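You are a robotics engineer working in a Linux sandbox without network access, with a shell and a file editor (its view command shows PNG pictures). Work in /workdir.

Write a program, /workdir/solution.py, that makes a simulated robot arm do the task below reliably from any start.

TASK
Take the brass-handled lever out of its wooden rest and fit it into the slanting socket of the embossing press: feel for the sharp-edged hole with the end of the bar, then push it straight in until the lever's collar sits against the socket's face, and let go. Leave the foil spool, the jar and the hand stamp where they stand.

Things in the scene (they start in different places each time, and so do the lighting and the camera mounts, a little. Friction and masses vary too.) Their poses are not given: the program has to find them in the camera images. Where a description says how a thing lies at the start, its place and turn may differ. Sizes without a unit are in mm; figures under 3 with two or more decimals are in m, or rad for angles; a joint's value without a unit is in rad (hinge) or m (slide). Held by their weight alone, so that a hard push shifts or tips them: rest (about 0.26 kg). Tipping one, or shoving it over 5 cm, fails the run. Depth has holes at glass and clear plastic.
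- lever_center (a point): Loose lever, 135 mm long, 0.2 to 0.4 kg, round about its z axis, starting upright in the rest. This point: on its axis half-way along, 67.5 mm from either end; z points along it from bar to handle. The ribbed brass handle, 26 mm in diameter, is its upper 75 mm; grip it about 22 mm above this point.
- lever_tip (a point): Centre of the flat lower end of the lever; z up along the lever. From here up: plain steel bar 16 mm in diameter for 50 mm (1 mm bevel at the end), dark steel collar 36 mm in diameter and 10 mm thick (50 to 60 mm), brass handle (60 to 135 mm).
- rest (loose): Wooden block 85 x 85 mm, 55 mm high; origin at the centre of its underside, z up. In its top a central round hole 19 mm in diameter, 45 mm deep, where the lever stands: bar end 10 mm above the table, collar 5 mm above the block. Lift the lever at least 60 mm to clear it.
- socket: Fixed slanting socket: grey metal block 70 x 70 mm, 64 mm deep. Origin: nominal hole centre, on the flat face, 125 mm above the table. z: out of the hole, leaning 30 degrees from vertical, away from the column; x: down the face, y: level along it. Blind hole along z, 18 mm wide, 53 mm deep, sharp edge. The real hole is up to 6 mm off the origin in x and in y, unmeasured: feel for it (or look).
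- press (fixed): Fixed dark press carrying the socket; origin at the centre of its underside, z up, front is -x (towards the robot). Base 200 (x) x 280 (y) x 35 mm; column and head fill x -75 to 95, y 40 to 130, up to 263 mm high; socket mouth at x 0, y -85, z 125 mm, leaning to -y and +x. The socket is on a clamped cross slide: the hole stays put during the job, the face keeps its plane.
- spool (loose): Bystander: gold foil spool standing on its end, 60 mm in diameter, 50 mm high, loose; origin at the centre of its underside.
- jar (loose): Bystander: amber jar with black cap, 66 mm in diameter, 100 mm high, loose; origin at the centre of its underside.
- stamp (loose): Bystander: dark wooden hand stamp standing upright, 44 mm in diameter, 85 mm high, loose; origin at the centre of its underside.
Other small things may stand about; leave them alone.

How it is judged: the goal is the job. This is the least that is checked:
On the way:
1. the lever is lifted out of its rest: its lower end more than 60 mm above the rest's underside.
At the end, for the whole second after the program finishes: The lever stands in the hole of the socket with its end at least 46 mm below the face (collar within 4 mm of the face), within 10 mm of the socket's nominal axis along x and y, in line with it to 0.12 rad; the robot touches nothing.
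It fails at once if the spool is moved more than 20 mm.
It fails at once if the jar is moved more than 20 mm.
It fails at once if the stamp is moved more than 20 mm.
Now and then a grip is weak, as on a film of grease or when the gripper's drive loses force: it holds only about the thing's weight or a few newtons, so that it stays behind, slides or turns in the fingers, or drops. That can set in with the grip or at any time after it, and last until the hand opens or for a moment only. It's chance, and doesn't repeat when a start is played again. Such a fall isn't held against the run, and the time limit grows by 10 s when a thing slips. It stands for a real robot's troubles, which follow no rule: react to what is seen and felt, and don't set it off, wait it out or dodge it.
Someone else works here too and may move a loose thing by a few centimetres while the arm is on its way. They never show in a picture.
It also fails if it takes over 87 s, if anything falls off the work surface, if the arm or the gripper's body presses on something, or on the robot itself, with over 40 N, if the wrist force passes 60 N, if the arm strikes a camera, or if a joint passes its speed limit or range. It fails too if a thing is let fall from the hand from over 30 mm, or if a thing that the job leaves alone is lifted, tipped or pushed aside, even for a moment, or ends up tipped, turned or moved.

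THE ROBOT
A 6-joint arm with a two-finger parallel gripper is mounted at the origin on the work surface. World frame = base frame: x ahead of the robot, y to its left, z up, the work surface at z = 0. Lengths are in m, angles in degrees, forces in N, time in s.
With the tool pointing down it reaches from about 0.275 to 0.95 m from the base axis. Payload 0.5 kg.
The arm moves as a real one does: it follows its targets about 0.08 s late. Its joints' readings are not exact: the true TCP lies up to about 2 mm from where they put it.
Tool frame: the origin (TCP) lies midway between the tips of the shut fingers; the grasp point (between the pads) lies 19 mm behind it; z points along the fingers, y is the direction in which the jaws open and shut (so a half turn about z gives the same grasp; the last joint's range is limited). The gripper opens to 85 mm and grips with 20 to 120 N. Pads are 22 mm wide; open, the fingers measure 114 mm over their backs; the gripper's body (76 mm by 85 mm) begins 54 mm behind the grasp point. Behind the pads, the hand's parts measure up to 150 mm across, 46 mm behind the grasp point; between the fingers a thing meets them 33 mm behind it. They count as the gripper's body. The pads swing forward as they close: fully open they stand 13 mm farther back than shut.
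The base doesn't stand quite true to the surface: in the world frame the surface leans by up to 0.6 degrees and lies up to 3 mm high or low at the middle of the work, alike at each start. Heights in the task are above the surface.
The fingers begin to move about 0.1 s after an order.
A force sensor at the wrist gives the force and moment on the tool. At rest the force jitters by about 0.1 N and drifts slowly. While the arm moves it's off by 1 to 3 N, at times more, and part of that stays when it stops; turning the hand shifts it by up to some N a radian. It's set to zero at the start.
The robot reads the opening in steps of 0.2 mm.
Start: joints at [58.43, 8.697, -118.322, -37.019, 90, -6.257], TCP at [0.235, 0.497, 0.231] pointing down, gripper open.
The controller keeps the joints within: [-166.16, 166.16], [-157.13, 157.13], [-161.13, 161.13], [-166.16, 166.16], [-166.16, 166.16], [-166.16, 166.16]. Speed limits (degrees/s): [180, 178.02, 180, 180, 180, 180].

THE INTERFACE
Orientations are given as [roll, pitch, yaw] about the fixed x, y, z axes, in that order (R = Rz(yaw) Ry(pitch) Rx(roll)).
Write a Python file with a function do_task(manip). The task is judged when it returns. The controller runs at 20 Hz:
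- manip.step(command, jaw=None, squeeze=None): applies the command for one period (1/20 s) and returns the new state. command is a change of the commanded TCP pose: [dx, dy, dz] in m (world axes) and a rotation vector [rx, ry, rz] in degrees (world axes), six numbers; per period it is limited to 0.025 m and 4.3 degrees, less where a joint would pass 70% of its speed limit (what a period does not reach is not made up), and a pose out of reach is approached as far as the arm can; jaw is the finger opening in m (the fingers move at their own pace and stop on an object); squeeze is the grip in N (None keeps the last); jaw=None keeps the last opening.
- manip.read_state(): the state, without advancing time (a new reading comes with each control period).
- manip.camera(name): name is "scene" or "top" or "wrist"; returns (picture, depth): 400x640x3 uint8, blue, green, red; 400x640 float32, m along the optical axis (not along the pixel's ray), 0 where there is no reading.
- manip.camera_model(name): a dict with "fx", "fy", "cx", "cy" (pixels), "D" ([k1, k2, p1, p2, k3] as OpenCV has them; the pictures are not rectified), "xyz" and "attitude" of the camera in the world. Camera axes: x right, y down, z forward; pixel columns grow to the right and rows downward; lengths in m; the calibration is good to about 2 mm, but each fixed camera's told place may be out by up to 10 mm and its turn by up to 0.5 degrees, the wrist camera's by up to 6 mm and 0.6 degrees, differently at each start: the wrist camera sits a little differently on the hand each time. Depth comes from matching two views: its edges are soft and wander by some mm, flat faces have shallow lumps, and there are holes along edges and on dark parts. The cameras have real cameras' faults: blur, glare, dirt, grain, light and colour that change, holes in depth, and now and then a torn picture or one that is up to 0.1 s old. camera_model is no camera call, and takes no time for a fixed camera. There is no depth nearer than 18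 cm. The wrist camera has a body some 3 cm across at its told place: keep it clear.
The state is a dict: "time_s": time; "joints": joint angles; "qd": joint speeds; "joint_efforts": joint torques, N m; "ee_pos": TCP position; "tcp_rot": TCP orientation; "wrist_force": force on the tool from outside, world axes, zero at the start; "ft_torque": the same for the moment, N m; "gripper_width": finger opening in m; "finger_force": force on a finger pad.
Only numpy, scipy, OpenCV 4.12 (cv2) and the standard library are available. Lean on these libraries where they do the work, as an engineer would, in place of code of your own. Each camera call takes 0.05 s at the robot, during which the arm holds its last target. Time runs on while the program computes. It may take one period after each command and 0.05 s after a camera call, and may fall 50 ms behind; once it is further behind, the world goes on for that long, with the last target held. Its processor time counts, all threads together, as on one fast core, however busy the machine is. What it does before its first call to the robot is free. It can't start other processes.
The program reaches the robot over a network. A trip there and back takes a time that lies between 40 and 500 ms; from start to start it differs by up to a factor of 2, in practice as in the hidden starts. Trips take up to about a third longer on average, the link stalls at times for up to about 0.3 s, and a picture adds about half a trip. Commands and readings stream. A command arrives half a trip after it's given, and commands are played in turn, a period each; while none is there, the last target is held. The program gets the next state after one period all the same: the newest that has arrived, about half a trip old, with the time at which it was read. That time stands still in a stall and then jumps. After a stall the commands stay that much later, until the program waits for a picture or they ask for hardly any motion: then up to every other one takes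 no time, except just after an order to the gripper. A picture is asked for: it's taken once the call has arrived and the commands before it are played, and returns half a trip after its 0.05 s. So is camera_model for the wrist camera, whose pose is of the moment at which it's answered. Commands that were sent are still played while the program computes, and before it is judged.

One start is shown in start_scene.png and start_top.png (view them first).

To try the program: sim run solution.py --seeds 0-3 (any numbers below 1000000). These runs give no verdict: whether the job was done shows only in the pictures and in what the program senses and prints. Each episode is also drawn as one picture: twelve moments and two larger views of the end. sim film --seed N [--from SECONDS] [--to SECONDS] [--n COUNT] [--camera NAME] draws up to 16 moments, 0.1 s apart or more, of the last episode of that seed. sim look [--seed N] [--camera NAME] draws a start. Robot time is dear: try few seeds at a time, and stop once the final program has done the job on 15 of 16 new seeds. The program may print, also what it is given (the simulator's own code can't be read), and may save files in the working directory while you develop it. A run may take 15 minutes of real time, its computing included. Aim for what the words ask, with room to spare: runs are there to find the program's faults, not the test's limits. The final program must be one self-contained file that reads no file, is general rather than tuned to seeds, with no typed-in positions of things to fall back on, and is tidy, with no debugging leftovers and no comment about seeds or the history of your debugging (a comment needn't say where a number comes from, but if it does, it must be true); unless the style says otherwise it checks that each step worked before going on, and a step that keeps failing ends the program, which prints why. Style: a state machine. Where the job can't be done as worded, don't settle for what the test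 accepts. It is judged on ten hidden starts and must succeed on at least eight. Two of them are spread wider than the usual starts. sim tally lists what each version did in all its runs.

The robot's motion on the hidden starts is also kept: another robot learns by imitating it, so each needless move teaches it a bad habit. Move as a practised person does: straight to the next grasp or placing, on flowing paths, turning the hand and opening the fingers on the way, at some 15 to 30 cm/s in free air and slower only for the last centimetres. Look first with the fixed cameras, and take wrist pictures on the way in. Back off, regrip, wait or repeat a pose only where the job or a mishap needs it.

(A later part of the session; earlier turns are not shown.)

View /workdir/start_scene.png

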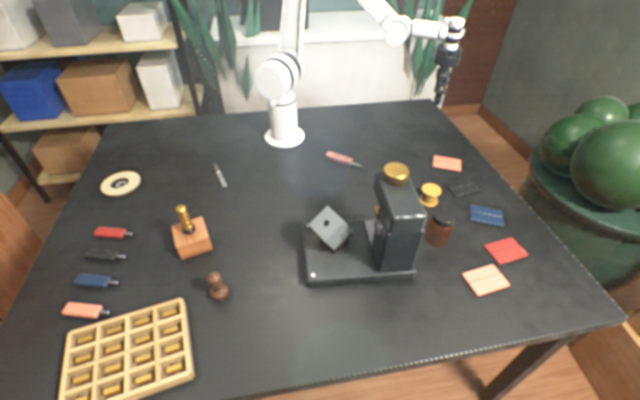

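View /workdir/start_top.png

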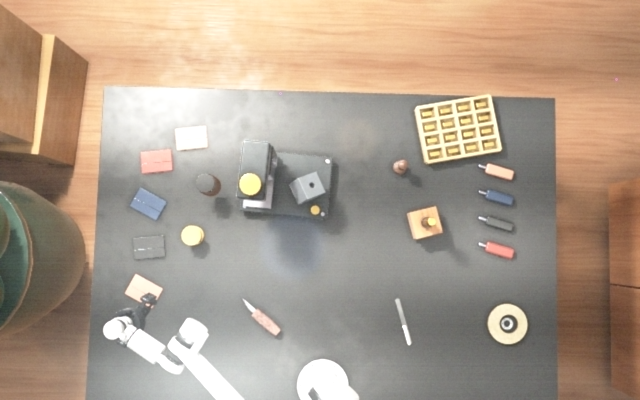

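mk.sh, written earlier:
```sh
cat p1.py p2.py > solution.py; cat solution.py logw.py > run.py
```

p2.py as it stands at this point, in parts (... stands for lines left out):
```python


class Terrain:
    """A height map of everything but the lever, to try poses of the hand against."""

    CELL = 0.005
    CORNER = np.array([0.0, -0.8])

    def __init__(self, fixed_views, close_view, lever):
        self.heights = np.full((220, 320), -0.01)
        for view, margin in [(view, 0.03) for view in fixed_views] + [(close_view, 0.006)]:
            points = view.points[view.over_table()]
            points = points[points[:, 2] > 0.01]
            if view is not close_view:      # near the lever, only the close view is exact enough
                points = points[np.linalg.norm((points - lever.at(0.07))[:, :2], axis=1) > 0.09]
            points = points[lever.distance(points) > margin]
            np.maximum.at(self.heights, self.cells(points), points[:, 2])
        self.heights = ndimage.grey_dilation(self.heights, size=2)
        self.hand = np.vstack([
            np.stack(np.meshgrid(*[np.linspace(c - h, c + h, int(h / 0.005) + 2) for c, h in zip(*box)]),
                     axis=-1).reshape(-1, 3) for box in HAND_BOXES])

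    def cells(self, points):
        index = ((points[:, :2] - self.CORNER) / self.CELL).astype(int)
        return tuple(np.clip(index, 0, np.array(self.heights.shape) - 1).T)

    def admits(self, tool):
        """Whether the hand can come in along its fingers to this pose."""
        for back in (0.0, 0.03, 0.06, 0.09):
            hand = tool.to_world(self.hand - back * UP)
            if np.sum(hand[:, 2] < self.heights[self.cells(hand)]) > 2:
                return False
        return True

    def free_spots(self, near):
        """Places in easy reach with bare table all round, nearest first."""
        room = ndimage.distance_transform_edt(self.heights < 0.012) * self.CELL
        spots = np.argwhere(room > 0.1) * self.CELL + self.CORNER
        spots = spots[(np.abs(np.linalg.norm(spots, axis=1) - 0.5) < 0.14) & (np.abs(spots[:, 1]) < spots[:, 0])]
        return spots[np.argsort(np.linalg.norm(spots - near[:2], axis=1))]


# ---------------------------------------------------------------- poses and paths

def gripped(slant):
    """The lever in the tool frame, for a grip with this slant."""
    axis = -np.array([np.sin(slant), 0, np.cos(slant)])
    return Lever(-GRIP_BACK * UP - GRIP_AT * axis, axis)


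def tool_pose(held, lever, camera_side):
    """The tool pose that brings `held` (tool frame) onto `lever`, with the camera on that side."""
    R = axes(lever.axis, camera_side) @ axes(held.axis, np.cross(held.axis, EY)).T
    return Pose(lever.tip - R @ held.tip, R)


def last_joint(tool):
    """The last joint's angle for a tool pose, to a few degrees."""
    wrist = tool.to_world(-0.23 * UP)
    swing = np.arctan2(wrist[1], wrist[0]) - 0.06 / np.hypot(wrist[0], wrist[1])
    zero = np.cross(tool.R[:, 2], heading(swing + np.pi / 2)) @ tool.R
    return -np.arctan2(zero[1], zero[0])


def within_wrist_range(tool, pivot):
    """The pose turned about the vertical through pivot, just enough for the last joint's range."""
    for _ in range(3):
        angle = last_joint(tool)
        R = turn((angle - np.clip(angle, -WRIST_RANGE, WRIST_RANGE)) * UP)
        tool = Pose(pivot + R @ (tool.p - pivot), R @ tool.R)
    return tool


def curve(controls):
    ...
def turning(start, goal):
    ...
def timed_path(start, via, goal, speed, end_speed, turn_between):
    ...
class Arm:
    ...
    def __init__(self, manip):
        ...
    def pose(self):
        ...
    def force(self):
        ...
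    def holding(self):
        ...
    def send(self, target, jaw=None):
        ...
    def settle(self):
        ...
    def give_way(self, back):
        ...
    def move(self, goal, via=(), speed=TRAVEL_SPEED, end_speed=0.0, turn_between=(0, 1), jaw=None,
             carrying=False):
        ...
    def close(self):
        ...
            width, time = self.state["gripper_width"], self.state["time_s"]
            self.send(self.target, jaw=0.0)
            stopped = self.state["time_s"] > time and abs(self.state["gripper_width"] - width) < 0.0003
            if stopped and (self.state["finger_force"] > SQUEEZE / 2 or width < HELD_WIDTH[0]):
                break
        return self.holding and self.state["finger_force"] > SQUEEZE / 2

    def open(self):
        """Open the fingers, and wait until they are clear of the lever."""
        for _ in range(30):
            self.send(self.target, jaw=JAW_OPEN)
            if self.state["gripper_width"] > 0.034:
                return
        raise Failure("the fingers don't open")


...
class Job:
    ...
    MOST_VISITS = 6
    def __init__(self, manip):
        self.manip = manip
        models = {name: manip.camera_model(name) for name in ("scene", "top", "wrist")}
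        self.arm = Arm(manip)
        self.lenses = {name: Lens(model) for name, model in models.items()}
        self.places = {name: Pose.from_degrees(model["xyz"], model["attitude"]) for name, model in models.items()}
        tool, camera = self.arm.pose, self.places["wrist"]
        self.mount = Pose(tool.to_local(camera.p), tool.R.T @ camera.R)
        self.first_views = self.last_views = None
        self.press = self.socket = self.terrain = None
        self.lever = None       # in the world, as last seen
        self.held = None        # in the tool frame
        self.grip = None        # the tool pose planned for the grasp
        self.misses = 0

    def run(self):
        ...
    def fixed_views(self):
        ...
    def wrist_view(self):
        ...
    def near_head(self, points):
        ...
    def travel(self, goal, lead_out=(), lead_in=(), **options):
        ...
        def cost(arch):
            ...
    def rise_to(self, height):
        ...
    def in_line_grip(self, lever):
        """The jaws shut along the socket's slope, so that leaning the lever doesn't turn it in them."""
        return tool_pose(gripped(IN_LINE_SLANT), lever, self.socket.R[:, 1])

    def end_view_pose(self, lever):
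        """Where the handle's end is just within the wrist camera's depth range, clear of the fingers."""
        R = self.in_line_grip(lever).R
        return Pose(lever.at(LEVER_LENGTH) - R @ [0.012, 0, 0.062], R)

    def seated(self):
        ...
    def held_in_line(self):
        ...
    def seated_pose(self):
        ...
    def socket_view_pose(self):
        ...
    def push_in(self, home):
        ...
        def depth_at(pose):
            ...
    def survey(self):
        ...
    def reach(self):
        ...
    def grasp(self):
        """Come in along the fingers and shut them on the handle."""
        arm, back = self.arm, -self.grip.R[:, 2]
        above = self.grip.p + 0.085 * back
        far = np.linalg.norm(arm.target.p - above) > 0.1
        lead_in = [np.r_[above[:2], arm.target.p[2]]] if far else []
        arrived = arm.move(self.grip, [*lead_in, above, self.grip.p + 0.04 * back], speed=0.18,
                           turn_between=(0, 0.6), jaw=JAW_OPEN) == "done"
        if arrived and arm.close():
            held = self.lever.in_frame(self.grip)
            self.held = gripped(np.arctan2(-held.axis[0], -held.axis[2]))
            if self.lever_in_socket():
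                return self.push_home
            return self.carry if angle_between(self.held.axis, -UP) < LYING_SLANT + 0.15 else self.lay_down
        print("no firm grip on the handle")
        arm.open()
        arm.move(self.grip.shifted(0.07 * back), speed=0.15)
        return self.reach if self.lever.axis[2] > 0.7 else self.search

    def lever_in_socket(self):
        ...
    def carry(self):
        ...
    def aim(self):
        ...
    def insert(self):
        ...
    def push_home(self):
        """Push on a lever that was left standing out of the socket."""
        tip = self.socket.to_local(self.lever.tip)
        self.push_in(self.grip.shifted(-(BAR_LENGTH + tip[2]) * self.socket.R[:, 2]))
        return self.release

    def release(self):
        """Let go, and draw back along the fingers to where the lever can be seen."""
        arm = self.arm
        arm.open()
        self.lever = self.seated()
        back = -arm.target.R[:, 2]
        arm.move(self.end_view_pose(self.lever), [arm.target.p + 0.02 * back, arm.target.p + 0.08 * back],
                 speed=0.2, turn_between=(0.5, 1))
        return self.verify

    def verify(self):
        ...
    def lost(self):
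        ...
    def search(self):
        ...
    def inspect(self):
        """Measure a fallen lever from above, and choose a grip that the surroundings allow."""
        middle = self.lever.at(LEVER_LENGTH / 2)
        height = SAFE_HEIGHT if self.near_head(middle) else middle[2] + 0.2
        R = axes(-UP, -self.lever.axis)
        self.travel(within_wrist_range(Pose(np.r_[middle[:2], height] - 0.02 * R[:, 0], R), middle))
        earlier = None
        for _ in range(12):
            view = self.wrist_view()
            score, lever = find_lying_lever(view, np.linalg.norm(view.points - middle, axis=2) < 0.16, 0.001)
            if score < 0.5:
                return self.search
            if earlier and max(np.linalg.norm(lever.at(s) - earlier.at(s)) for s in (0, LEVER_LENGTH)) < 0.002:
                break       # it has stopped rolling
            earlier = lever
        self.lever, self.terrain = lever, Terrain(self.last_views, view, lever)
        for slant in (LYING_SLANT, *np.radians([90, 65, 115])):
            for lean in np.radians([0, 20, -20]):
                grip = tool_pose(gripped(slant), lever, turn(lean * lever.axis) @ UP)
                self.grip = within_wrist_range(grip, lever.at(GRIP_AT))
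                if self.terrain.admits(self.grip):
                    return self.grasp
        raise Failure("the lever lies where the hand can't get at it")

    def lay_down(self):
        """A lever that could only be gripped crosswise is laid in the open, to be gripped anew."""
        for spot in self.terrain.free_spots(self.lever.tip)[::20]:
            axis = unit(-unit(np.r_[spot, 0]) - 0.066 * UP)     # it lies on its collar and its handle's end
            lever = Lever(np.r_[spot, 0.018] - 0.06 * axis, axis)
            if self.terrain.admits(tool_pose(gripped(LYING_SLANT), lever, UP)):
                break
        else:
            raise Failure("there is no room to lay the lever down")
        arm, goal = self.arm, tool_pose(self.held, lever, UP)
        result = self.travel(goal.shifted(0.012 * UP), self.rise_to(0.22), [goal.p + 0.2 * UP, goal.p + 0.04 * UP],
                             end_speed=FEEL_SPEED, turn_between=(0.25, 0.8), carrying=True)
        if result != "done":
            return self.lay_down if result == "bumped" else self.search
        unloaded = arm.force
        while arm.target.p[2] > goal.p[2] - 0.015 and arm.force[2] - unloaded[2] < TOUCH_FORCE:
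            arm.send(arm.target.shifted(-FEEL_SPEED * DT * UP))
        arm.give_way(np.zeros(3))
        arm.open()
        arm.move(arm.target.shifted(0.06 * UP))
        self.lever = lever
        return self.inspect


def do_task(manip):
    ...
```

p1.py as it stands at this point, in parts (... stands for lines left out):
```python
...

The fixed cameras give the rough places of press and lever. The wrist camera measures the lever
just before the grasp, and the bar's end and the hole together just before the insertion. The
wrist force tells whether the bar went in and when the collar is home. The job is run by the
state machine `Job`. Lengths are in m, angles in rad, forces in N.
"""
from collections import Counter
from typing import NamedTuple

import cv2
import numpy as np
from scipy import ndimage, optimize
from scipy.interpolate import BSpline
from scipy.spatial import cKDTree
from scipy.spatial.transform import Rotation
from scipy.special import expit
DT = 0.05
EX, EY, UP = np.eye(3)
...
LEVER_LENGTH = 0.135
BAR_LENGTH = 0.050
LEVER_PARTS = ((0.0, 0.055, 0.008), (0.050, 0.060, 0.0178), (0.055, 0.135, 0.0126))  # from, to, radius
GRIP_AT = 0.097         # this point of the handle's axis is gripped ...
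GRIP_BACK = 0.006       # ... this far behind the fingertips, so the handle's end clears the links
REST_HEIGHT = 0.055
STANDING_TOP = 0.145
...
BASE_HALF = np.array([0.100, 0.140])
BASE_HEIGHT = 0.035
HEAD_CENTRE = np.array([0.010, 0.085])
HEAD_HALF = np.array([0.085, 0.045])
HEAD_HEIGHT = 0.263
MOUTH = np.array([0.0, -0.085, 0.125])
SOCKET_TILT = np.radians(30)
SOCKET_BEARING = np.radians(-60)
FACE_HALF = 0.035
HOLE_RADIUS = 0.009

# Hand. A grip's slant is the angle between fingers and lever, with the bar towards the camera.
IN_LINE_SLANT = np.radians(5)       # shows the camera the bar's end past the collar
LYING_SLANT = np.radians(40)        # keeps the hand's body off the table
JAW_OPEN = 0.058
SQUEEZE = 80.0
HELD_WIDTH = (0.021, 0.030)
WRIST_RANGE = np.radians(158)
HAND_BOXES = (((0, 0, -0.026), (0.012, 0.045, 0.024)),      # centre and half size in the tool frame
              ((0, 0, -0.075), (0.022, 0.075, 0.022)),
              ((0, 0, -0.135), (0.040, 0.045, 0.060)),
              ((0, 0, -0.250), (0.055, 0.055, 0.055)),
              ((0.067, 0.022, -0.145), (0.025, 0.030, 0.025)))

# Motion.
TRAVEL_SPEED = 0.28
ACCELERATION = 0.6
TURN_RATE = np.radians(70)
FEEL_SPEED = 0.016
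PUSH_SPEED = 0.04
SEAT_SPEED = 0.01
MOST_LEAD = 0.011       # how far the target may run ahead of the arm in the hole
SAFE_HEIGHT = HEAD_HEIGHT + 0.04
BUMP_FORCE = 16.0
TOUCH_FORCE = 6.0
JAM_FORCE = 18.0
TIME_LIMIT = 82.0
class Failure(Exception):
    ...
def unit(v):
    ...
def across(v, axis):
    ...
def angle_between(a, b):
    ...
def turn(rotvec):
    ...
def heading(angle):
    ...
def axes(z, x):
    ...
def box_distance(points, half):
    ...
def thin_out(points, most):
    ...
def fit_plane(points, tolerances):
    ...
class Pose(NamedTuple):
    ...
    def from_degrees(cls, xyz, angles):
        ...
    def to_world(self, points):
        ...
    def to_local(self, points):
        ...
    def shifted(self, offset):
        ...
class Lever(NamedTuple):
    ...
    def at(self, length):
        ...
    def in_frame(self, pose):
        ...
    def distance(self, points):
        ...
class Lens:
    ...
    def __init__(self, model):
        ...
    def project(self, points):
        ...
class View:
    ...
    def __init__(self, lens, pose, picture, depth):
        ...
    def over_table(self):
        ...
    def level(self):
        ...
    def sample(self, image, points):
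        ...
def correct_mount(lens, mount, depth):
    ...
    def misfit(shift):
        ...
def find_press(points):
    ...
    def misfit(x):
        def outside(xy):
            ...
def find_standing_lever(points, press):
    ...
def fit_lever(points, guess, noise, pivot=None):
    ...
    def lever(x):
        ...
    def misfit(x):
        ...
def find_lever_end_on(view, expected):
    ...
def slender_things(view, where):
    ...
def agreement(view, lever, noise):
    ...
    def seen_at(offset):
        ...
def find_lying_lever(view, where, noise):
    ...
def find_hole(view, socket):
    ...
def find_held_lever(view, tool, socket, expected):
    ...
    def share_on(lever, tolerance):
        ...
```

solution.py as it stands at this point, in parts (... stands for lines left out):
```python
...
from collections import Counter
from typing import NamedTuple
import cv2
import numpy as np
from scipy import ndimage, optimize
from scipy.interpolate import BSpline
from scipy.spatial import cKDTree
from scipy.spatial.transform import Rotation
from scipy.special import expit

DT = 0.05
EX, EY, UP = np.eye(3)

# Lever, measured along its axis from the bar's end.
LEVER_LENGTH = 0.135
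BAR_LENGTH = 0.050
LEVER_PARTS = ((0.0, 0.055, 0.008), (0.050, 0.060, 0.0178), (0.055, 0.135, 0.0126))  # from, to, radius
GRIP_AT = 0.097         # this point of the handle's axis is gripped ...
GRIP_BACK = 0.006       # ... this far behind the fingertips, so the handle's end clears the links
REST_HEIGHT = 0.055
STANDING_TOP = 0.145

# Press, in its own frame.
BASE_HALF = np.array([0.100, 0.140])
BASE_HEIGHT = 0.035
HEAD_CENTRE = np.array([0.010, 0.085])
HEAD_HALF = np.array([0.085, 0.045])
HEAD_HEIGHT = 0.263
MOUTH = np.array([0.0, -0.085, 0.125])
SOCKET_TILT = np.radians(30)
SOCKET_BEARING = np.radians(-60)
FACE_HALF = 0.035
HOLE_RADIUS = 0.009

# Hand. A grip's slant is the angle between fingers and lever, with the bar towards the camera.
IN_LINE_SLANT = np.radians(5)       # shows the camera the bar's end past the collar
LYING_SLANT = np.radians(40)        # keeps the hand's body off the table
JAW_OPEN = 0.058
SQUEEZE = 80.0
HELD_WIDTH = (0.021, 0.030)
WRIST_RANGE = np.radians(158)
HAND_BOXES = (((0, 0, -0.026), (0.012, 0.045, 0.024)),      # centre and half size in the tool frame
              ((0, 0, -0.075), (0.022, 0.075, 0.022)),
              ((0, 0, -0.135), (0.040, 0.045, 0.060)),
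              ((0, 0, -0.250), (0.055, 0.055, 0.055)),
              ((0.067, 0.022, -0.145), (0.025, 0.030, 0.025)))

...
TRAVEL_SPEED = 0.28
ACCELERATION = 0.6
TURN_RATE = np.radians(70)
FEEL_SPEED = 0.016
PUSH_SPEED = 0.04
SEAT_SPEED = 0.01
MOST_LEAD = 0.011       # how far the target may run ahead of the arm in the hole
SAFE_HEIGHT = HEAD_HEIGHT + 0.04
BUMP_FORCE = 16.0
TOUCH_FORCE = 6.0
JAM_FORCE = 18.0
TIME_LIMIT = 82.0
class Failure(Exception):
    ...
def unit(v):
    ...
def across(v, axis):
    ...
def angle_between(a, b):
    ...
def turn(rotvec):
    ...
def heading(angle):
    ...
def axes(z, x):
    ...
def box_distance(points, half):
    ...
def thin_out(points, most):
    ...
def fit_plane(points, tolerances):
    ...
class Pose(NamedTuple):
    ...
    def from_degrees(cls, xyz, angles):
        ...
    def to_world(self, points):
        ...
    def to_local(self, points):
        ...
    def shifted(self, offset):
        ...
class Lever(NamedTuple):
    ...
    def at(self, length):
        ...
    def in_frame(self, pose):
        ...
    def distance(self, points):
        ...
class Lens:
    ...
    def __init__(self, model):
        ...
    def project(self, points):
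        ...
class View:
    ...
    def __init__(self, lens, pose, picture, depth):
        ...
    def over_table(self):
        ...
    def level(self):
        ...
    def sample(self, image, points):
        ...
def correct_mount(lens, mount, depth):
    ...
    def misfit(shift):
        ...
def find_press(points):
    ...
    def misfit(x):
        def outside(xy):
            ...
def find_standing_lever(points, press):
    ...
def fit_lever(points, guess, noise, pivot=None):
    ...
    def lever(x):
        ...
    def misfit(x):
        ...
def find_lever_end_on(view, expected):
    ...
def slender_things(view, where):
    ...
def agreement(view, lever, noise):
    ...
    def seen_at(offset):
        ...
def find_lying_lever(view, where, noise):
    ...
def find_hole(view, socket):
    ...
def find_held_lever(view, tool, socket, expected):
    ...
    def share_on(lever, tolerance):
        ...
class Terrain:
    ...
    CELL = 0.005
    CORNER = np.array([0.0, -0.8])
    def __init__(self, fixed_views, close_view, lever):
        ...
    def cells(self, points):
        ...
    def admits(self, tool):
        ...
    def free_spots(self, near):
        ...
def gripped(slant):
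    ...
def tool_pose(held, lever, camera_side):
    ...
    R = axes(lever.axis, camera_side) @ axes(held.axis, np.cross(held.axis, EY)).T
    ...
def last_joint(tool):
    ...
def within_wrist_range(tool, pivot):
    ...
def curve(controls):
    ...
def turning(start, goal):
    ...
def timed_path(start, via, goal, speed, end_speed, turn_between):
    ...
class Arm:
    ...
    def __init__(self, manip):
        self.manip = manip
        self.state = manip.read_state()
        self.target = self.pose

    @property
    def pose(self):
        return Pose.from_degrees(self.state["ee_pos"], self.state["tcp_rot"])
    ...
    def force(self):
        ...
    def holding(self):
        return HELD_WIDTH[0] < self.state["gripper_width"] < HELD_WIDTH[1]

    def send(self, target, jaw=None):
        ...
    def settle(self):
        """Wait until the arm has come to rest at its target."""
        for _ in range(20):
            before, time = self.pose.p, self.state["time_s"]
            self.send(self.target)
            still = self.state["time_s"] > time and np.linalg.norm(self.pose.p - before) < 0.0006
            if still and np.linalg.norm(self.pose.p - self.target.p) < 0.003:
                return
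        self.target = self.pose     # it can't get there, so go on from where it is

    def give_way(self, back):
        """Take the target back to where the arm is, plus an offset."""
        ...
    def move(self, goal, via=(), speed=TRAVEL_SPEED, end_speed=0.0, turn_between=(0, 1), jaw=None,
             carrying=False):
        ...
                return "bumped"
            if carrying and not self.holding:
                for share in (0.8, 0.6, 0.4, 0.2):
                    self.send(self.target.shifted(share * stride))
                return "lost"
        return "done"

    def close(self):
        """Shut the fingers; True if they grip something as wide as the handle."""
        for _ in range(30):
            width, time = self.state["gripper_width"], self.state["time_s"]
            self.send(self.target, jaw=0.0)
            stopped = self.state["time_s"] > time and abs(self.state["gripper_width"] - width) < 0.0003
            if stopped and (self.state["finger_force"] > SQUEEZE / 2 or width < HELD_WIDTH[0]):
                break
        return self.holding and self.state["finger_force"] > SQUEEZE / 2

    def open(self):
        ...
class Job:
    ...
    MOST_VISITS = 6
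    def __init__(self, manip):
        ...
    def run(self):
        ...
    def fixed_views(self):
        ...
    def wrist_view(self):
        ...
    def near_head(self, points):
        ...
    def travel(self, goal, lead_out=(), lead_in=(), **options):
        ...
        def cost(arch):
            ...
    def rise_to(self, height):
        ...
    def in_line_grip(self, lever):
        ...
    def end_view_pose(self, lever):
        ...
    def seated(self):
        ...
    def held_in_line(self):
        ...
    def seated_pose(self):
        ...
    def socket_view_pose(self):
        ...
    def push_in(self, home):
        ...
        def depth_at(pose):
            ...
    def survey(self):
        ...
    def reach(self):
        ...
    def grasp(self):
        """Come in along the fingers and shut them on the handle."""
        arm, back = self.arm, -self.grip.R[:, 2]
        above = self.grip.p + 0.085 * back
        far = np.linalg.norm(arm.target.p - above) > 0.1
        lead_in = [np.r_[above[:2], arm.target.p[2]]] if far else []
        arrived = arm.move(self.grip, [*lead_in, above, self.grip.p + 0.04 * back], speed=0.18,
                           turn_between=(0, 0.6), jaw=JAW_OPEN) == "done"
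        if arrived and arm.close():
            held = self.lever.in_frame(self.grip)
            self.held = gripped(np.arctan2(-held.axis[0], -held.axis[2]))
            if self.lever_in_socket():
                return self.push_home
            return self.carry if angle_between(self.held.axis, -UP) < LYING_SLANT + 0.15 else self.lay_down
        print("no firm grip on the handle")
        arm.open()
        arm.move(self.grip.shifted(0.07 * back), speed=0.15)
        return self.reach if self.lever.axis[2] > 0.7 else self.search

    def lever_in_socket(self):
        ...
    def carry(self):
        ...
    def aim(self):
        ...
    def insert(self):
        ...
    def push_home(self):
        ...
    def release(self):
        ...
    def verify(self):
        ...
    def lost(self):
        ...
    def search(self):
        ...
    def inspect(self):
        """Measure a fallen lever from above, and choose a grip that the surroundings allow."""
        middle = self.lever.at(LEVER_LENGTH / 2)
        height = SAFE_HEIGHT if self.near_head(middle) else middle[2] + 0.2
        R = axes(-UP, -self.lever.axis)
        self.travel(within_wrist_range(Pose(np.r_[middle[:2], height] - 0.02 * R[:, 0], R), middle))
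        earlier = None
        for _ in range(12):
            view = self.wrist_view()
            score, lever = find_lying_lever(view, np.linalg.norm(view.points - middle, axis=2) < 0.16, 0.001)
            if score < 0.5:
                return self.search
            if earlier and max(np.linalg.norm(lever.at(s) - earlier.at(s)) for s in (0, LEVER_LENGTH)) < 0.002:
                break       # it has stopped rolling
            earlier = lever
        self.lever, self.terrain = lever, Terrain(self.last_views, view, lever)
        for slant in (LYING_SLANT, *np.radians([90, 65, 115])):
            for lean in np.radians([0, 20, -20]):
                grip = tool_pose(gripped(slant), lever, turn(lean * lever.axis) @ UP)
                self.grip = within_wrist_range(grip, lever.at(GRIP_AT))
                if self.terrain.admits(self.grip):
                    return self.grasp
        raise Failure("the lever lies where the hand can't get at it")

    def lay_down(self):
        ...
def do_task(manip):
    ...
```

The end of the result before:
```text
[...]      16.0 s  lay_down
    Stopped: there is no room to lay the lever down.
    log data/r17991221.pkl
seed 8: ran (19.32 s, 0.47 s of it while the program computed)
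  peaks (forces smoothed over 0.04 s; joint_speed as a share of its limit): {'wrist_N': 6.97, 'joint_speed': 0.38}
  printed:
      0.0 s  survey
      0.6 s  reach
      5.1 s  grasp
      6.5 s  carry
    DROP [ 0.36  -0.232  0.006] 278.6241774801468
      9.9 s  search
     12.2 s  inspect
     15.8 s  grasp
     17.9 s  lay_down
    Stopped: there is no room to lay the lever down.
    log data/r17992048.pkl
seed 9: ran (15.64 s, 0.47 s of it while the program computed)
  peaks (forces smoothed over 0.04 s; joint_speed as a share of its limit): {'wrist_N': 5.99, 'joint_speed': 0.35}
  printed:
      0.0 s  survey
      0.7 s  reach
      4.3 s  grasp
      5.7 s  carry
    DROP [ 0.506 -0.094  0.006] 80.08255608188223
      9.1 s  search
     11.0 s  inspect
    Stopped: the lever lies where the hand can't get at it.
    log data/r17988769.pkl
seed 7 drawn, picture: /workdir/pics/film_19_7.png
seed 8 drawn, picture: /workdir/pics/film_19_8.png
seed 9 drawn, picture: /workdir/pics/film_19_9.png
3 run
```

```bash
cd /workdir; cat > t4.py <<'E'
from solution import *
import pickle,sys
np.set_printoptions(precision=3,suppress=True,linewidth=200)
def tp(st): return Pose.from_degrees(st['ee_pos'],st['tcp_rot'])
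rows=[]
for f in sys.argv[1:]:
    d=pickle.load(open(f,'rb'));m,st=d['models']['wrist'];L=Lens(m);c=Pose.from_degrees(m['xyz'],m['attitude']);T=tp(st)
    mount=Pose(T.to_local(c.p),T.R.T@c.R);W=[p for p in d['pics'] if p[0]=='wrist'];mm=correct_mount(L,mount,W[0][2])
    F=[]
    for n in ('scene','top'):
        m=d['models'][n][0];p=[p for p in d['pics'] if p[0]==n][-1];F.append(View(Lens(m),Pose.from_degrees(m['xyz'],m['attitude']),*p[1:3]).level())
    im=p[1]
    p=W[-1];T=tp(p[3]);v=View(L,Pose(T.to_world(mm.p),T.R@mm.R),p[1],p[2])
    sc,l=find_lying_lever(v,v.valid,.001);print(sc,l,len(W))
    t=Terrain(F,v,l);h=cv2.applyColorMap(np.clip((t.heights+.01)/.15*255,0,255).astype(np.uint8),cv2.COLORMAP_TURBO)
    g=within_wrist_range(tool_pose(gripped(LYING_SLANT),l,UP),l.at(GRIP_AT));print(np.degrees(last_joint(g)),len(t.free_spots(l.tip)))
    H=g.to_world(t.hand);bad=H[:,2]<t.heights[t.cells(H)];print(bad.sum(),t.hand[bad][:5],H[bad][:5]);h[t.cells(H[bad])]=255
    w=p[1].copy()
    for u in L.project(v.pose.to_local(np.array([l.tip,l.at(.055),l.at(.135)]))):cv2.circle(w,tuple(u.astype(int)),3,(0,0,255),-1)
    rows.append(np.hstack([im,w,cv2.resize(h[:200][::-1,::-1],None,fx=2,fy=2,interpolation=0)]))
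cv2.imwrite('pics/w.png',np.vstack(rows))
E
python3 t4.py data/r17991221.pkl data/r17992048.pkl data/r17988769.pkl
```

View /workdir/pics/w.png

```text
0.974025974025974 Lever(tip=array([ 0.365, -0.257,  0.02 ]), axis=array([-0.996,  0.055, -0.07 ])) 4
-73.76230561896624 21
20 [[-0.04   0.009 -0.093]
 [-0.031  0.009 -0.103]
 [-0.031  0.009 -0.093]
 [-0.022  0.009 -0.103]
 [-0.013  0.009 -0.112]] [[ 0.174 -0.256  0.032]
 [ 0.172 -0.255  0.045]
 [ 0.179 -0.256  0.039]
 [ 0.177 -0.256  0.052]
 [ 0.175 -0.256  0.065]]
0.9483677548301133 Lever(tip=array([ 0.314, -0.244,  0.019]), axis=array([ 0.321, -0.946, -0.048])) 4
-159.5157677778784 0
128 [[-0.012  0.036 -0.05 ]
 [-0.012  0.036 -0.04 ]
 [-0.012  0.036 -0.031]
 [-0.004  0.036 -0.05 ]
 [-0.004  0.036 -0.04 ]] [[ 0.377 -0.381  0.032]
 [ 0.378 -0.373  0.026]
 [ 0.379 -0.365  0.02 ]
 [ 0.378 -0.376  0.038]
 [ 0.378 -0.368  0.032]]
0.863013698630137 Lever(tip=array([ 0.553, -0.099,  0.021]), axis=array([ 0.1  ,  0.993, -0.056])) 4
116.88350014365915 0
1400 [[-0.012 -0.045 -0.05 ]
 [-0.012 -0.045 -0.04 ]
 [-0.012 -0.045 -0.031]
 [-0.012 -0.045 -0.021]
 [-0.012 -0.045 -0.012]] [[0.612 0.035 0.033]
 [0.611 0.027 0.027]
 [0.611 0.02  0.021]
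 [0.61  0.012 0.015]
 [0.609 0.004 0.01 ]]
```

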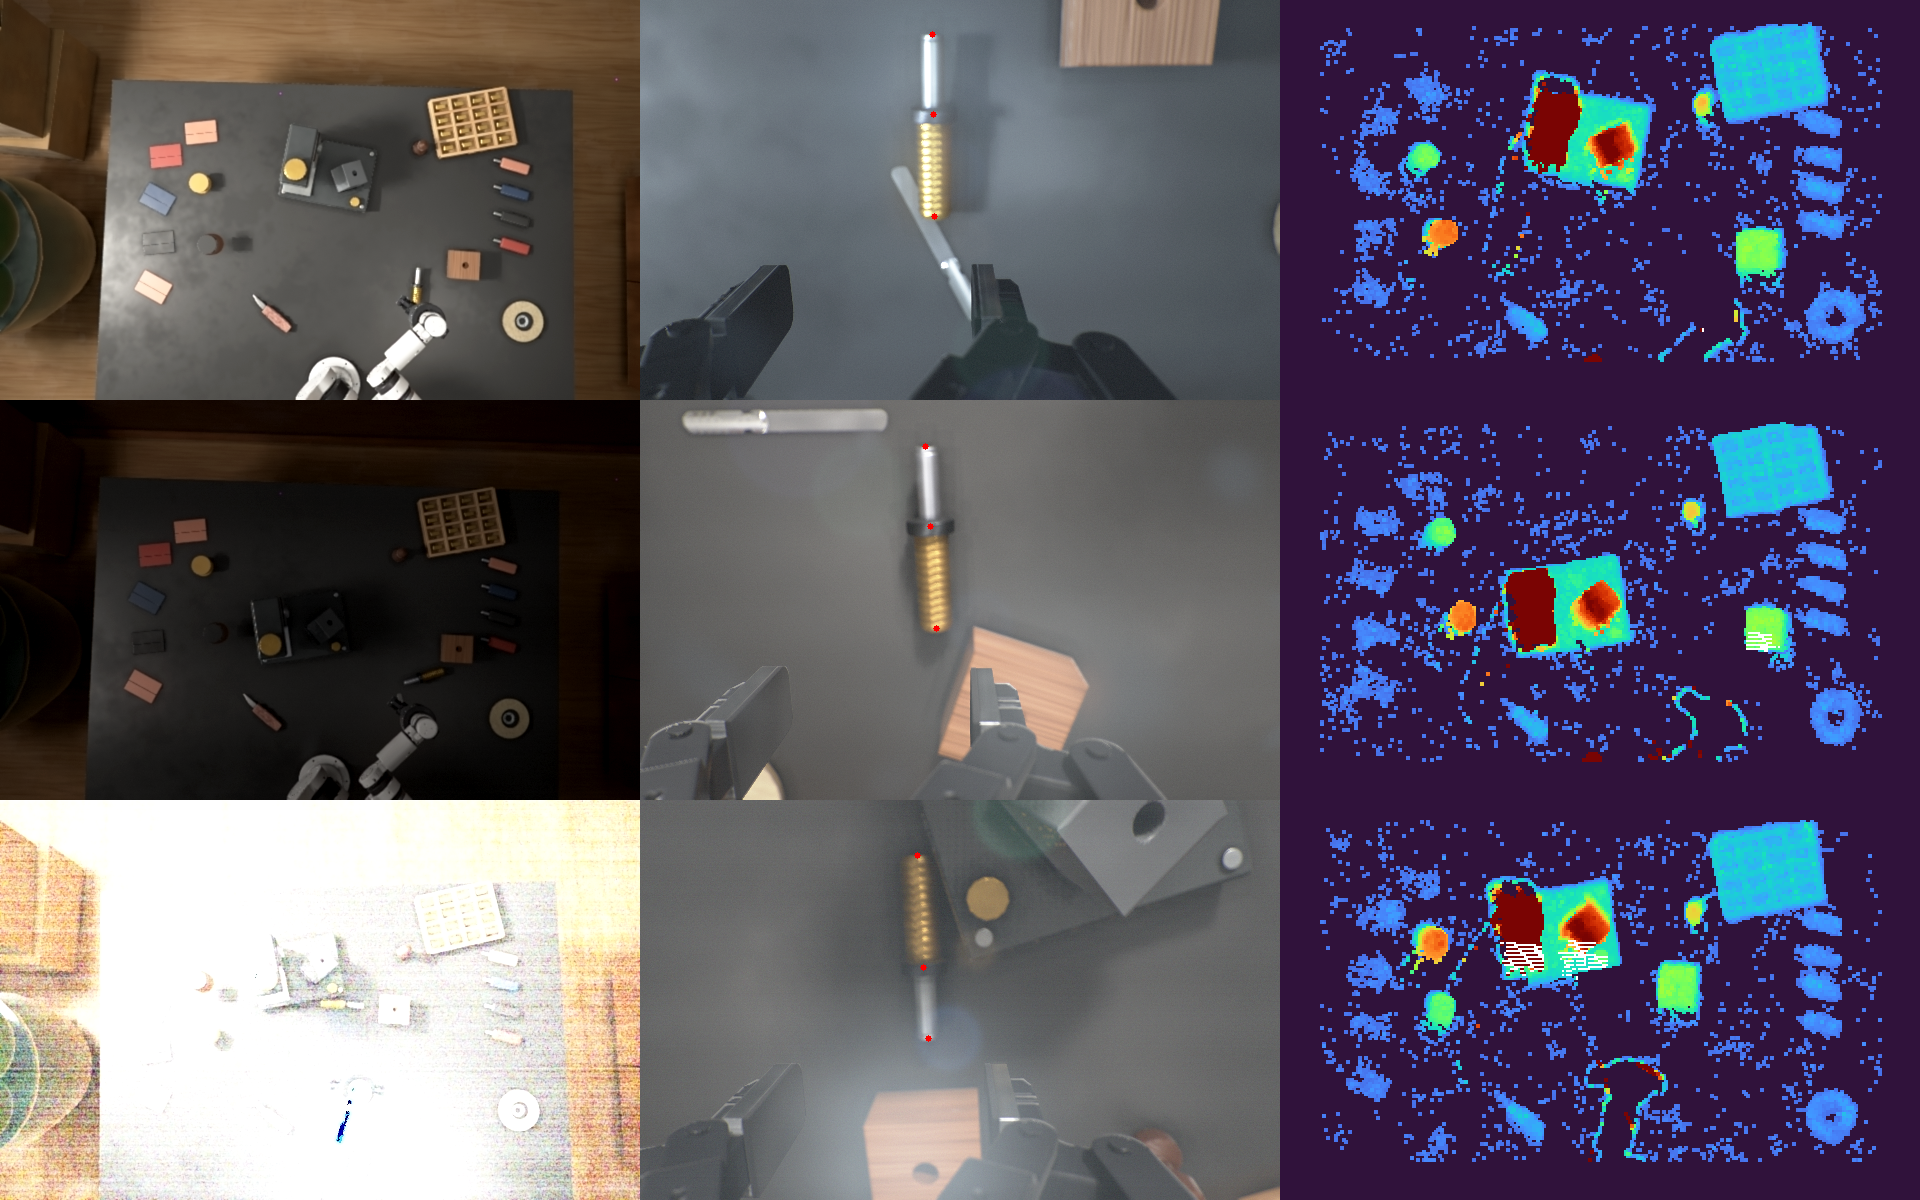

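```bash
cd /workdir; python3 - <<'E'
s=open('p2.py').read()
a=s.index("    def __init__(self, fixed_views, close_view");b=s.index("    def free_spots")
s=s[:a]+'''    def __init__(self, fixed_views, close_view, lever):
        self.heights = np.full((220, 320), -0.01)
        for view in (*fixed_views, close_view):
            depth = cv2.medianBlur(view.depth, 5)
            smooth = View(view.lens, view.pose, view.picture, depth)
            at_edge = cv2.morphologyEx(depth, cv2.MORPH_GRADIENT, np.ones((3, 3), np.uint8)) > 0.03
            at_robot = ndimage.binary_dilation(view.valid & (view.points[..., 2] > SAFE_HEIGHT), iterations=6)
            points = smooth.points[smooth.over_table() & ~at_edge & ~at_robot & (smooth.points[..., 2] > 0.012)]
            if view is close_view:
                points = points[lever.distance(points) > 0.006]
            else:       # near the lever, only the close view is exact enough
                points = points[np.linalg.norm((points - lever.at(0.07))[:, :2], axis=1) > 0.095]
            np.maximum.at(self.heights, self.cells(points), points[:, 2])

    def cells(self, points):
        index = ((points[:, :2] - self.CORNER) / self.CELL).astype(int)
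        return tuple(np.clip(index, 0, np.array(self.heights.shape) - 1).T)

    def admits(self, tool, jaw):
        """Whether the hand, this far open, can come in along its fingers to this pose."""
        for back in (0.0, 0.045, 0.09):
            wrist = tool.to_world(-(WRIST_LENGTH + back) * UP)
            hand = tool.to_world(hand_points(jaw) - back * UP)
            if not 0.27 < np.hypot(wrist[0], wrist[1]) < 0.85 or np.sum(hand[:, 2] < self.heights[self.cells(hand)]) > 2:
                return False
        return True

'''+s[b:]
s=s.replace('''class Terrain:''','''@cache
def hand_points(jaw):
    """Points that fill the hand, the wrist and the camera, in the tool frame."""
    boxes = (((0, 0, -0.006), (0.012, jaw / 2 + 0.009, 0.005)),     # centre and half size
             ((0, 0, -0.032), (0.014, jaw / 2 + 0.018, 0.018)),
             ((0, 0, -0.078), (0.022, jaw / 4 + 0.056, 0.022)),
             ((0, 0, -0.135), (0.042, 0.047, 0.062)),
             ((0, 0, -0.250), (0.060, 0.060, 0.055)),
             ((0.067, 0.022, -0.145), (0.025, 0.030, 0.025)))
    grids = (np.meshgrid(*[np.linspace(c - h, c + h, int(h / 0.004) + 2) for c, h in zip(*box)]) for box in boxes)
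    return np.vstack([np.stack(grid, axis=-1).reshape(-1, 3) for grid in grids])


class Terrain:''')
s=s.replace("-0.23 * UP","-WRIST_LENGTH * UP").replace("room > 0.1)","room > 0.085)")
s=s.replace('''def gripped(slant):
    """The lever in the tool frame, for a grip with this slant."""''','''def gripped(slant, at=GRIP_AT):
    """The lever in the tool frame, for a grip with this slant at this point of its length."""''').replace("-GRIP_BACK * UP - GRIP_AT * axis, axis)\n\n\ndef tool_pose","-GRIP_BACK * UP - at * axis, axis)\n\n\ndef tool_pose")
s=s.replace('''        self.grip = None        # the tool pose planned for the grasp
''','''        self.grip = None        # the planned grasp
''')
s=s.replace('''# ---------------------------------------------------------------- poses and paths
''','''# ---------------------------------------------------------------- poses and paths

class Grip(NamedTuple):
    tool: Pose
    held: Lever     # the lever in the tool frame
    jaw: float      # the opening on the way in

''')
s=s.replace('''        return tool_pose(gripped(IN_LINE_SLANT), lever, self.socket.R[:, 1])''','''        held = gripped(IN_LINE_SLANT)
        return Grip(tool_pose(held, lever, self.socket.R[:, 1]), held, JAW_OPEN)''').replace("self.in_line_grip(lever).R","self.in_line_grip(lever).tool.R")
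a=s.index("        arm, back = self.arm, -self.grip.R");b=s.index("            if self.lever_in_socket():")
s=s[:a]+'''        arm, (tool, self.held, jaw) = self.arm, self.grip
        back = -tool.R[:, 2]
        above = tool.p + 0.085 * back
        far = np.linalg.norm(arm.target.p - above) > 0.08
        lead_in = [np.r_[above[:2], arm.target.p[2]]] if far else []
        arrived = arm.move(tool, [*lead_in, above, tool.p + 0.04 * back], speed=0.18,
                           turn_between=(0, 0.6), jaw=jaw) == "done"
        if arrived and arm.close():
'''+s[b:]
s=s.replace("        arm.open()\n        arm.move(self.grip.shifted(0.07 * back)","        arm.open(jaw)\n        arm.move(tool.shifted(0.07 * back)").replace("self.grip.shifted(-(BAR","self.grip.tool.shifted(-(BAR")
s=s.replace("def open(self):","def open(self, jaw=JAW_OPEN):").replace("self.send(self.target, jaw=JAW_OPEN)","self.send(self.target, jaw=jaw)").replace('> 0.034:','> 0.033:')
a=s.index("        for slant in (LYING_SLANT, *");b=s.index("        raise Failure(\"the lever lies")
s=s[:a]+'''        holds = [gripped(LYING_SLANT)] + [gripped(slant, at) for slant in np.radians([90, 65, 115])
                                          for at in (0.085, 0.075, 0.105, 0.122)]
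        for held, jaw, lean in product(holds, (JAW_OPEN, JAW_NARROW), np.radians([0, 20, -20])):
            tool = tool_pose(held, lever, turn(lean * lever.axis) @ UP)
            tool = within_wrist_range(tool, tool.p)
            if self.terrain.admits(tool, jaw):
                self.grip = Grip(tool, held, jaw)
                return self.grasp
'''+s[b:]
s=s.replace("lever, UP)):\n                break","lever, UP), JAW_OPEN):\n                break")
s=s.replace("def within_wrist_range(tool, pivot):\n    \"\"\"The pose turned about the vertical through pivot, just","def within_wrist_range(tool):\n    \"\"\"The pose turned about the vertical, just").replace("Pose(pivot + R @ (tool.p - pivot), R @ tool.R)","Pose(tool.p, R @ tool.R)").replace("R[:, 0], R), middle))","R[:, 0], R)))")
s=s.replace('''            tool = tool_pose(held, lever, turn(lean * lever.axis) @ UP)
            tool = within_wrist_range(tool, tool.p)
''','''            tool = within_wrist_range(tool_pose(held, lever, turn(lean * lever.axis) @ UP))
''')
open('p2.py','w').write(s)
s=open('p1.py').read()
a=s.index("HAND_BOXES");b=s.index("\n# Motion.")
s=s[:a]+"WRIST_LENGTH = 0.23                 # from the fingertips to the wrist's centre\n"+s[b:]
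s=s.replace("JAW_OPEN = 0.058\n","JAW_OPEN = 0.058\nJAW_NARROW = 0.036\n").replace("from typing","from functools import cache\nfrom itertools import product\nfrom typing")
open('p1.py','w').write(s)
s=open('t4.py').read()
s=s.replace(",l.at(GRIP_AT))",")").replace("t.hand","hand_points(JAW_OPEN)")
s=s.replace("    w=p[1]","    print([(a,at,j,ln) for a in (40,90,65,115) for at in (.075,.085,.122) for j in (JAW_OPEN,JAW_NARROW) for ln in (0,20,-20) if t.admits(within_wrist_range(tool_pose(gripped(np.radians(a),at),l,turn(np.radians(ln)*l.axis)@UP)),j)][:6])\n    w=p[1]")
open('t4.py','w').write(s)
E
sh mk.sh; python3 t4.py data/r17991221.pkl data/r17992048.pkl data/r17988769.pkl | grep -v '^ \['
```

View /workdir/pics/w.png

```text
0.974025974025974 Lever(tip=array([ 0.365, -0.257,  0.02 ]), axis=array([-0.996,  0.055, -0.07 ])) 4
-73.76230561896624 4195
0 [] []
[(40, 0.075, 0.058, -20), (40, 0.075, 0.036, -20), (40, 0.085, 0.058, -20), (40, 0.085, 0.036, -20), (40, 0.122, 0.036, -20), (90, 0.075, 0.058, 0)]
0.9483677548301133 Lever(tip=array([ 0.314, -0.244,  0.019]), axis=array([ 0.321, -0.946, -0.048])) 4
-159.56756590702307 1876
94 [[-0.014  0.047 -0.043]
[(90, 0.075, 0.058, 0), (90, 0.075, 0.058, 20), (90, 0.075, 0.058, -20), (90, 0.075, 0.036, 0), (90, 0.075, 0.036, 20), (90, 0.075, 0.036, -20)]
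0.863013698630137 Lever(tip=array([ 0.553, -0.099,  0.021]), axis=array([ 0.1  ,  0.993, -0.056])) 4
116.88350014365915 3888
1703 [[-0.012 -0.038 -0.011]
[]
```

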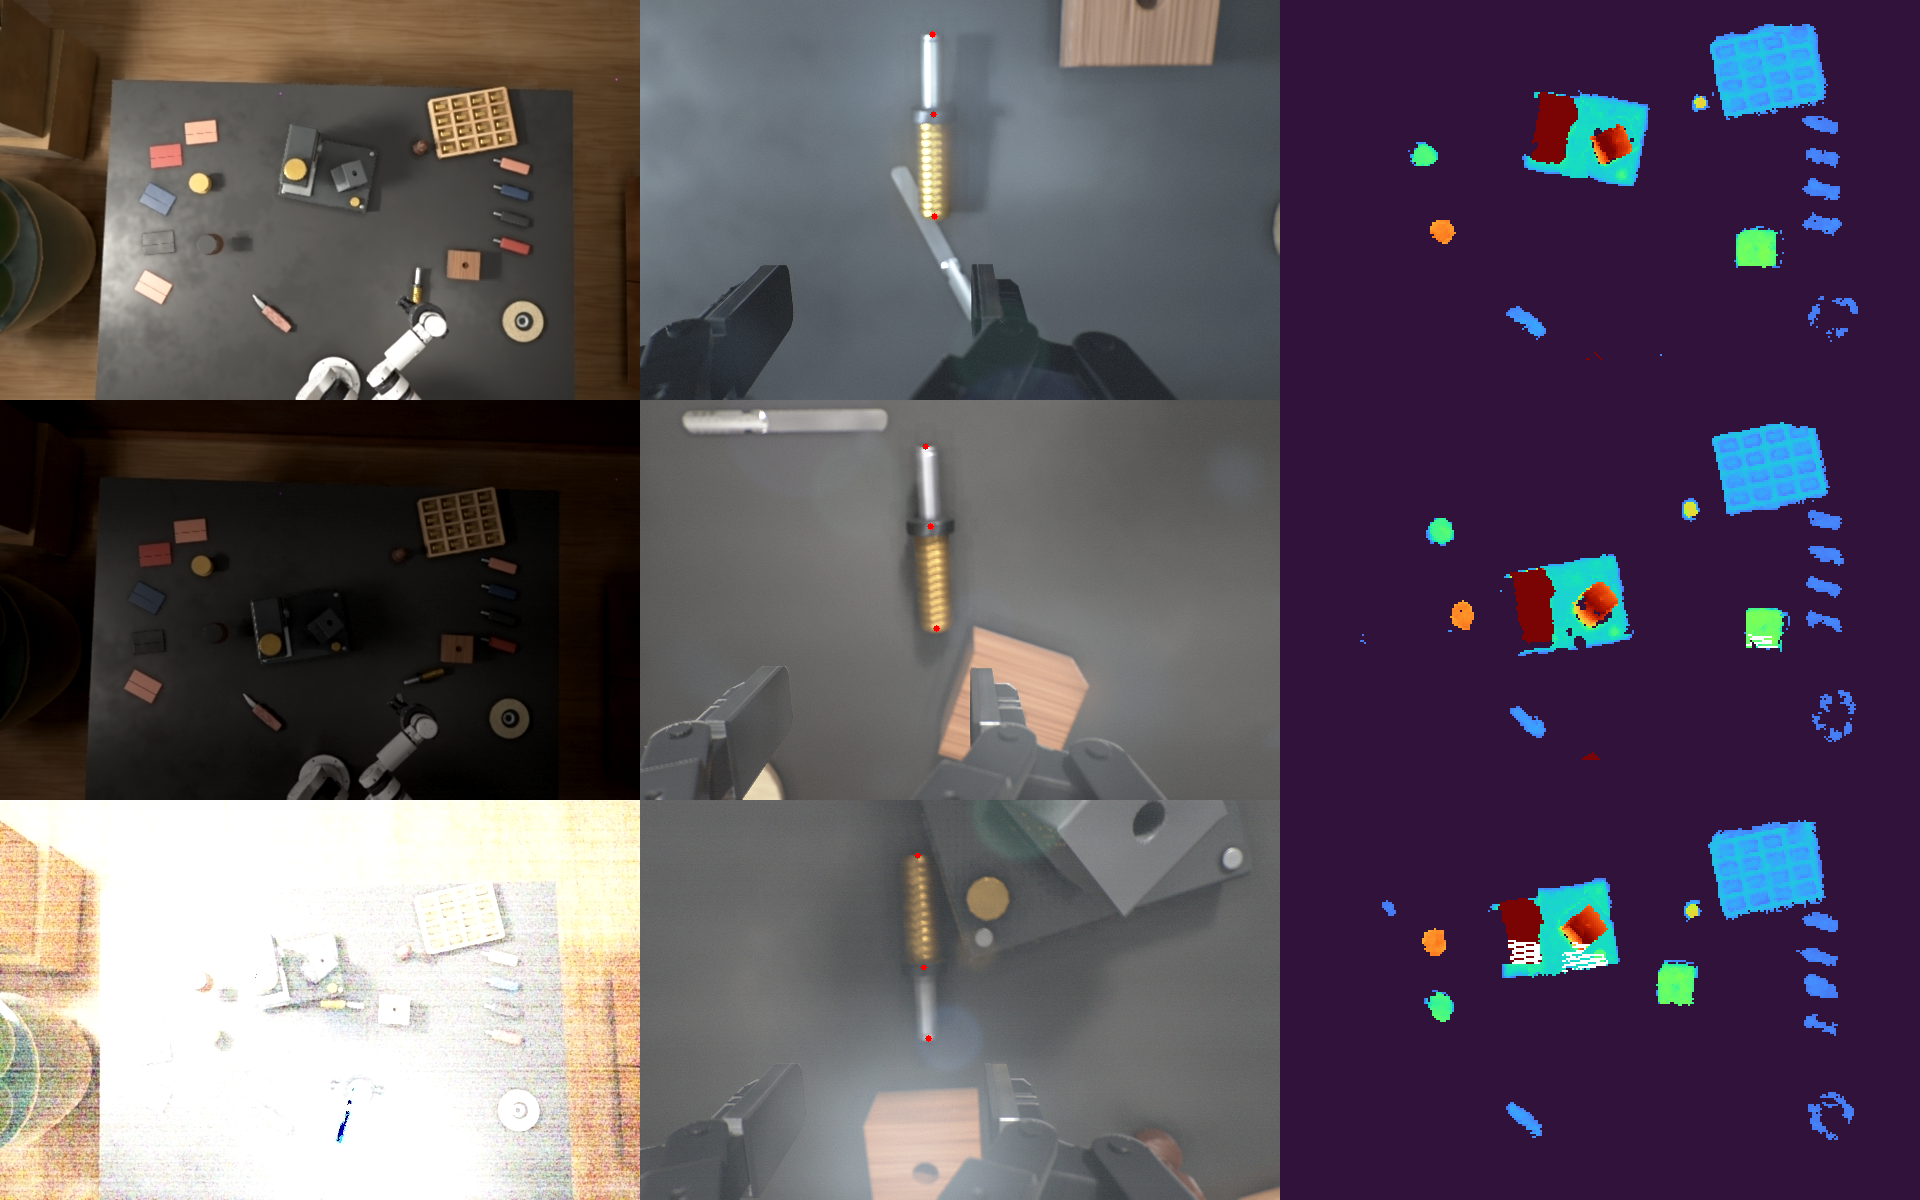

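```bash
cd /workdir; python3 - <<'E'
s=open('p2.py').read()
s=s.replace('''            if view is close_view:
                points''','''            if view is close_view:
                self.heights = ndimage.grey_dilation(self.heights, size=5)      # the fixed cameras' error
                points''').replace("> 0.095]","> 0.105]").replace("0.27 < np.hypot","0.28 < np.hypot")
s=s.replace('''        self.target = self.pose

    @property
    def pose''','''        self.target = self.pose
        self.thickness = HANDLE_WIDTH       # of what the fingers last shut on

    @property
    def pose''')
s=s.replace('return HELD_WIDTH[0] < self.state["gripper_width"] < HELD_WIDTH[1]','return abs(self.state["gripper_width"] - self.thickness) < 0.004')
s=s.replace('''    def close(self):
        """Shut the fingers; True if they grip something as wide as the handle."""
''','''    def close(self, thickness):
        """Shut the fingers; True if they firmly grip something this thick."""
        self.thickness = thickness
''').replace("width < HELD_WIDTH[0]","width < thickness / 2").replace('> 0.033:','> self.thickness + 0.008:')
s=s.replace('''    jaw: float      # the opening on the way in
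''','''    thickness: float
    jaw: float      # the opening on the way in
''').replace("held, JAW_OPEN)\n","held, HANDLE_WIDTH, JAW_OPEN)\n").replace("(tool, self.held, jaw)","(tool, self.held, thickness, jaw)").replace("arm.close()","arm.close(thickness)")
a=s.index("        holds = [");b=s.index("        raise Failure(\"the lever lies")
s=s[:a]+'''        holds = [(GRIP_AT, LYING_SLANT), *product((0.085, 0.075, 0.105, 0.122, 0.035, 0.018), np.radians([90, 65, 115]))]
        for (at, slant), play, lean in product(holds, (0.03, 0.011), np.radians([0, 20, -20])):
            held, thickness = gripped(slant, at), HANDLE_WIDTH if at > BAR_LENGTH else BAR_WIDTH
            tool = within_wrist_range(tool_pose(held, lever, turn(lean * lever.axis) @ UP))
            if self.terrain.admits(tool, thickness + play):
                self.grip = Grip(tool, held, thickness, thickness + play)
                return self.grasp
'''+s[b:]
s=s.replace("no firm grip on the handle","no firm grip on the lever")
open('p2.py','w').write(s)
s=open('p1.py').read()
s=s.replace("JAW_NARROW = 0.036\n","").replace("HELD_WIDTH = (0.021, 0.030)\n","")
s=s.replace("LEVER_PARTS = ((0.0, 0.055, 0.008), (0.050, 0.060, 0.0178), (0.055, 0.135, 0.0126))  # from, to, radius","""BAR_WIDTH = 0.016
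HANDLE_WIDTH = 0.0252   # between its ribs and flats it is a little under its full diameter
LEVER_PARTS = ((0.0, 0.055, BAR_WIDTH / 2), (0.050, 0.060, 0.0178),     # from, to, radius
               (0.055, LEVER_LENGTH, HANDLE_WIDTH / 2))""")
open('p1.py','w').write(s)
E
sh mk.sh; cat solution.py drop.py logw.py > rund.py; sim run rund.py --seeds 7-9
```

```text
seed 7: ran (27.15 s, 0.48 s of it while the program computed)
  peaks (forces smoothed over 0.04 s; joint_speed as a share of its limit): {'wrist_N': 40.68, 'joint_speed': 0.56}
  printed:
      0.0 s  survey
      0.7 s  reach
      4.9 s  grasp
      6.3 s  carry
    DROP [ 0.386 -0.258  0.006] 174.87397614163228
      9.8 s  search
     11.7 s  inspect
     13.8 s  grasp
     16.4 s  carry
     19.7 s  aim
     20.1 s  insert
    the bar stops 49.4 mm below the face
     23.5 s  release
     25.4 s  verify
    the collar is 1.2 mm from the face
    The lever is home in the socket.
    log data/r18120934.pkl
seed 8: ran (27.97 s, 0.54 s of it while the program computed)
  peaks (forces smoothed over 0.04 s; joint_speed as a share of its limit): {'wrist_N': 11.04, 'joint_speed': 0.38}
  printed:
      0.0 s  survey
      0.6 s  reach
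      5.1 s  grasp
      6.5 s  carry
    DROP [ 0.355 -0.265  0.006] 234.82773457232784
      9.9 s  search
     12.1 s  inspect
     15.3 s  grasp
     17.8 s  carry
     20.5 s  aim
     21.2 s  insert
    the bar stops 49.8 mm below the face
     24.4 s  release
     26.1 s  verify
    the collar is 1.4 mm from the face
    The lever is home in the socket.
    log data/r18122066.pkl
seed 9: stopped at 48.97 s: the arm or the gripper's body pressed on something with over 40 N (arm forearm on table_c0) (48.97 s, 1.37 s of it while the program computed)
  peaks (forces smoothed over 0.04 s; joint_speed as a share of its limit): {'wrist_N': 16.95, 'joint_speed': 0.7}
  printed:
      0.0 s  survey
      0.7 s  reach
      4.3 s  grasp
      5.7 s  carry
    DROP [ 0.506 -0.094  0.006] 80.08255608188223
      9.1 s  search
     11.0 s  inspect
     14.2 s  grasp
     18.3 s  lay_down
     23.1 s  inspect
     24.9 s  grasp
    no firm grip on the lever
     29.0 s  search
     31.9 s  inspect
     34.4 s  grasp
    no firm grip on the lever
     38.4 s  search
     41.3 s  inspect
     45.3 s  grasp
    log data/r18140464.pkl
seed 7 drawn, picture: /workdir/pics/film_22_7.png
seed 8 drawn, picture: /workdir/pics/film_22_8.png
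seed 9 drawn, picture: /workdir/pics/film_22_9.png
3 run
```

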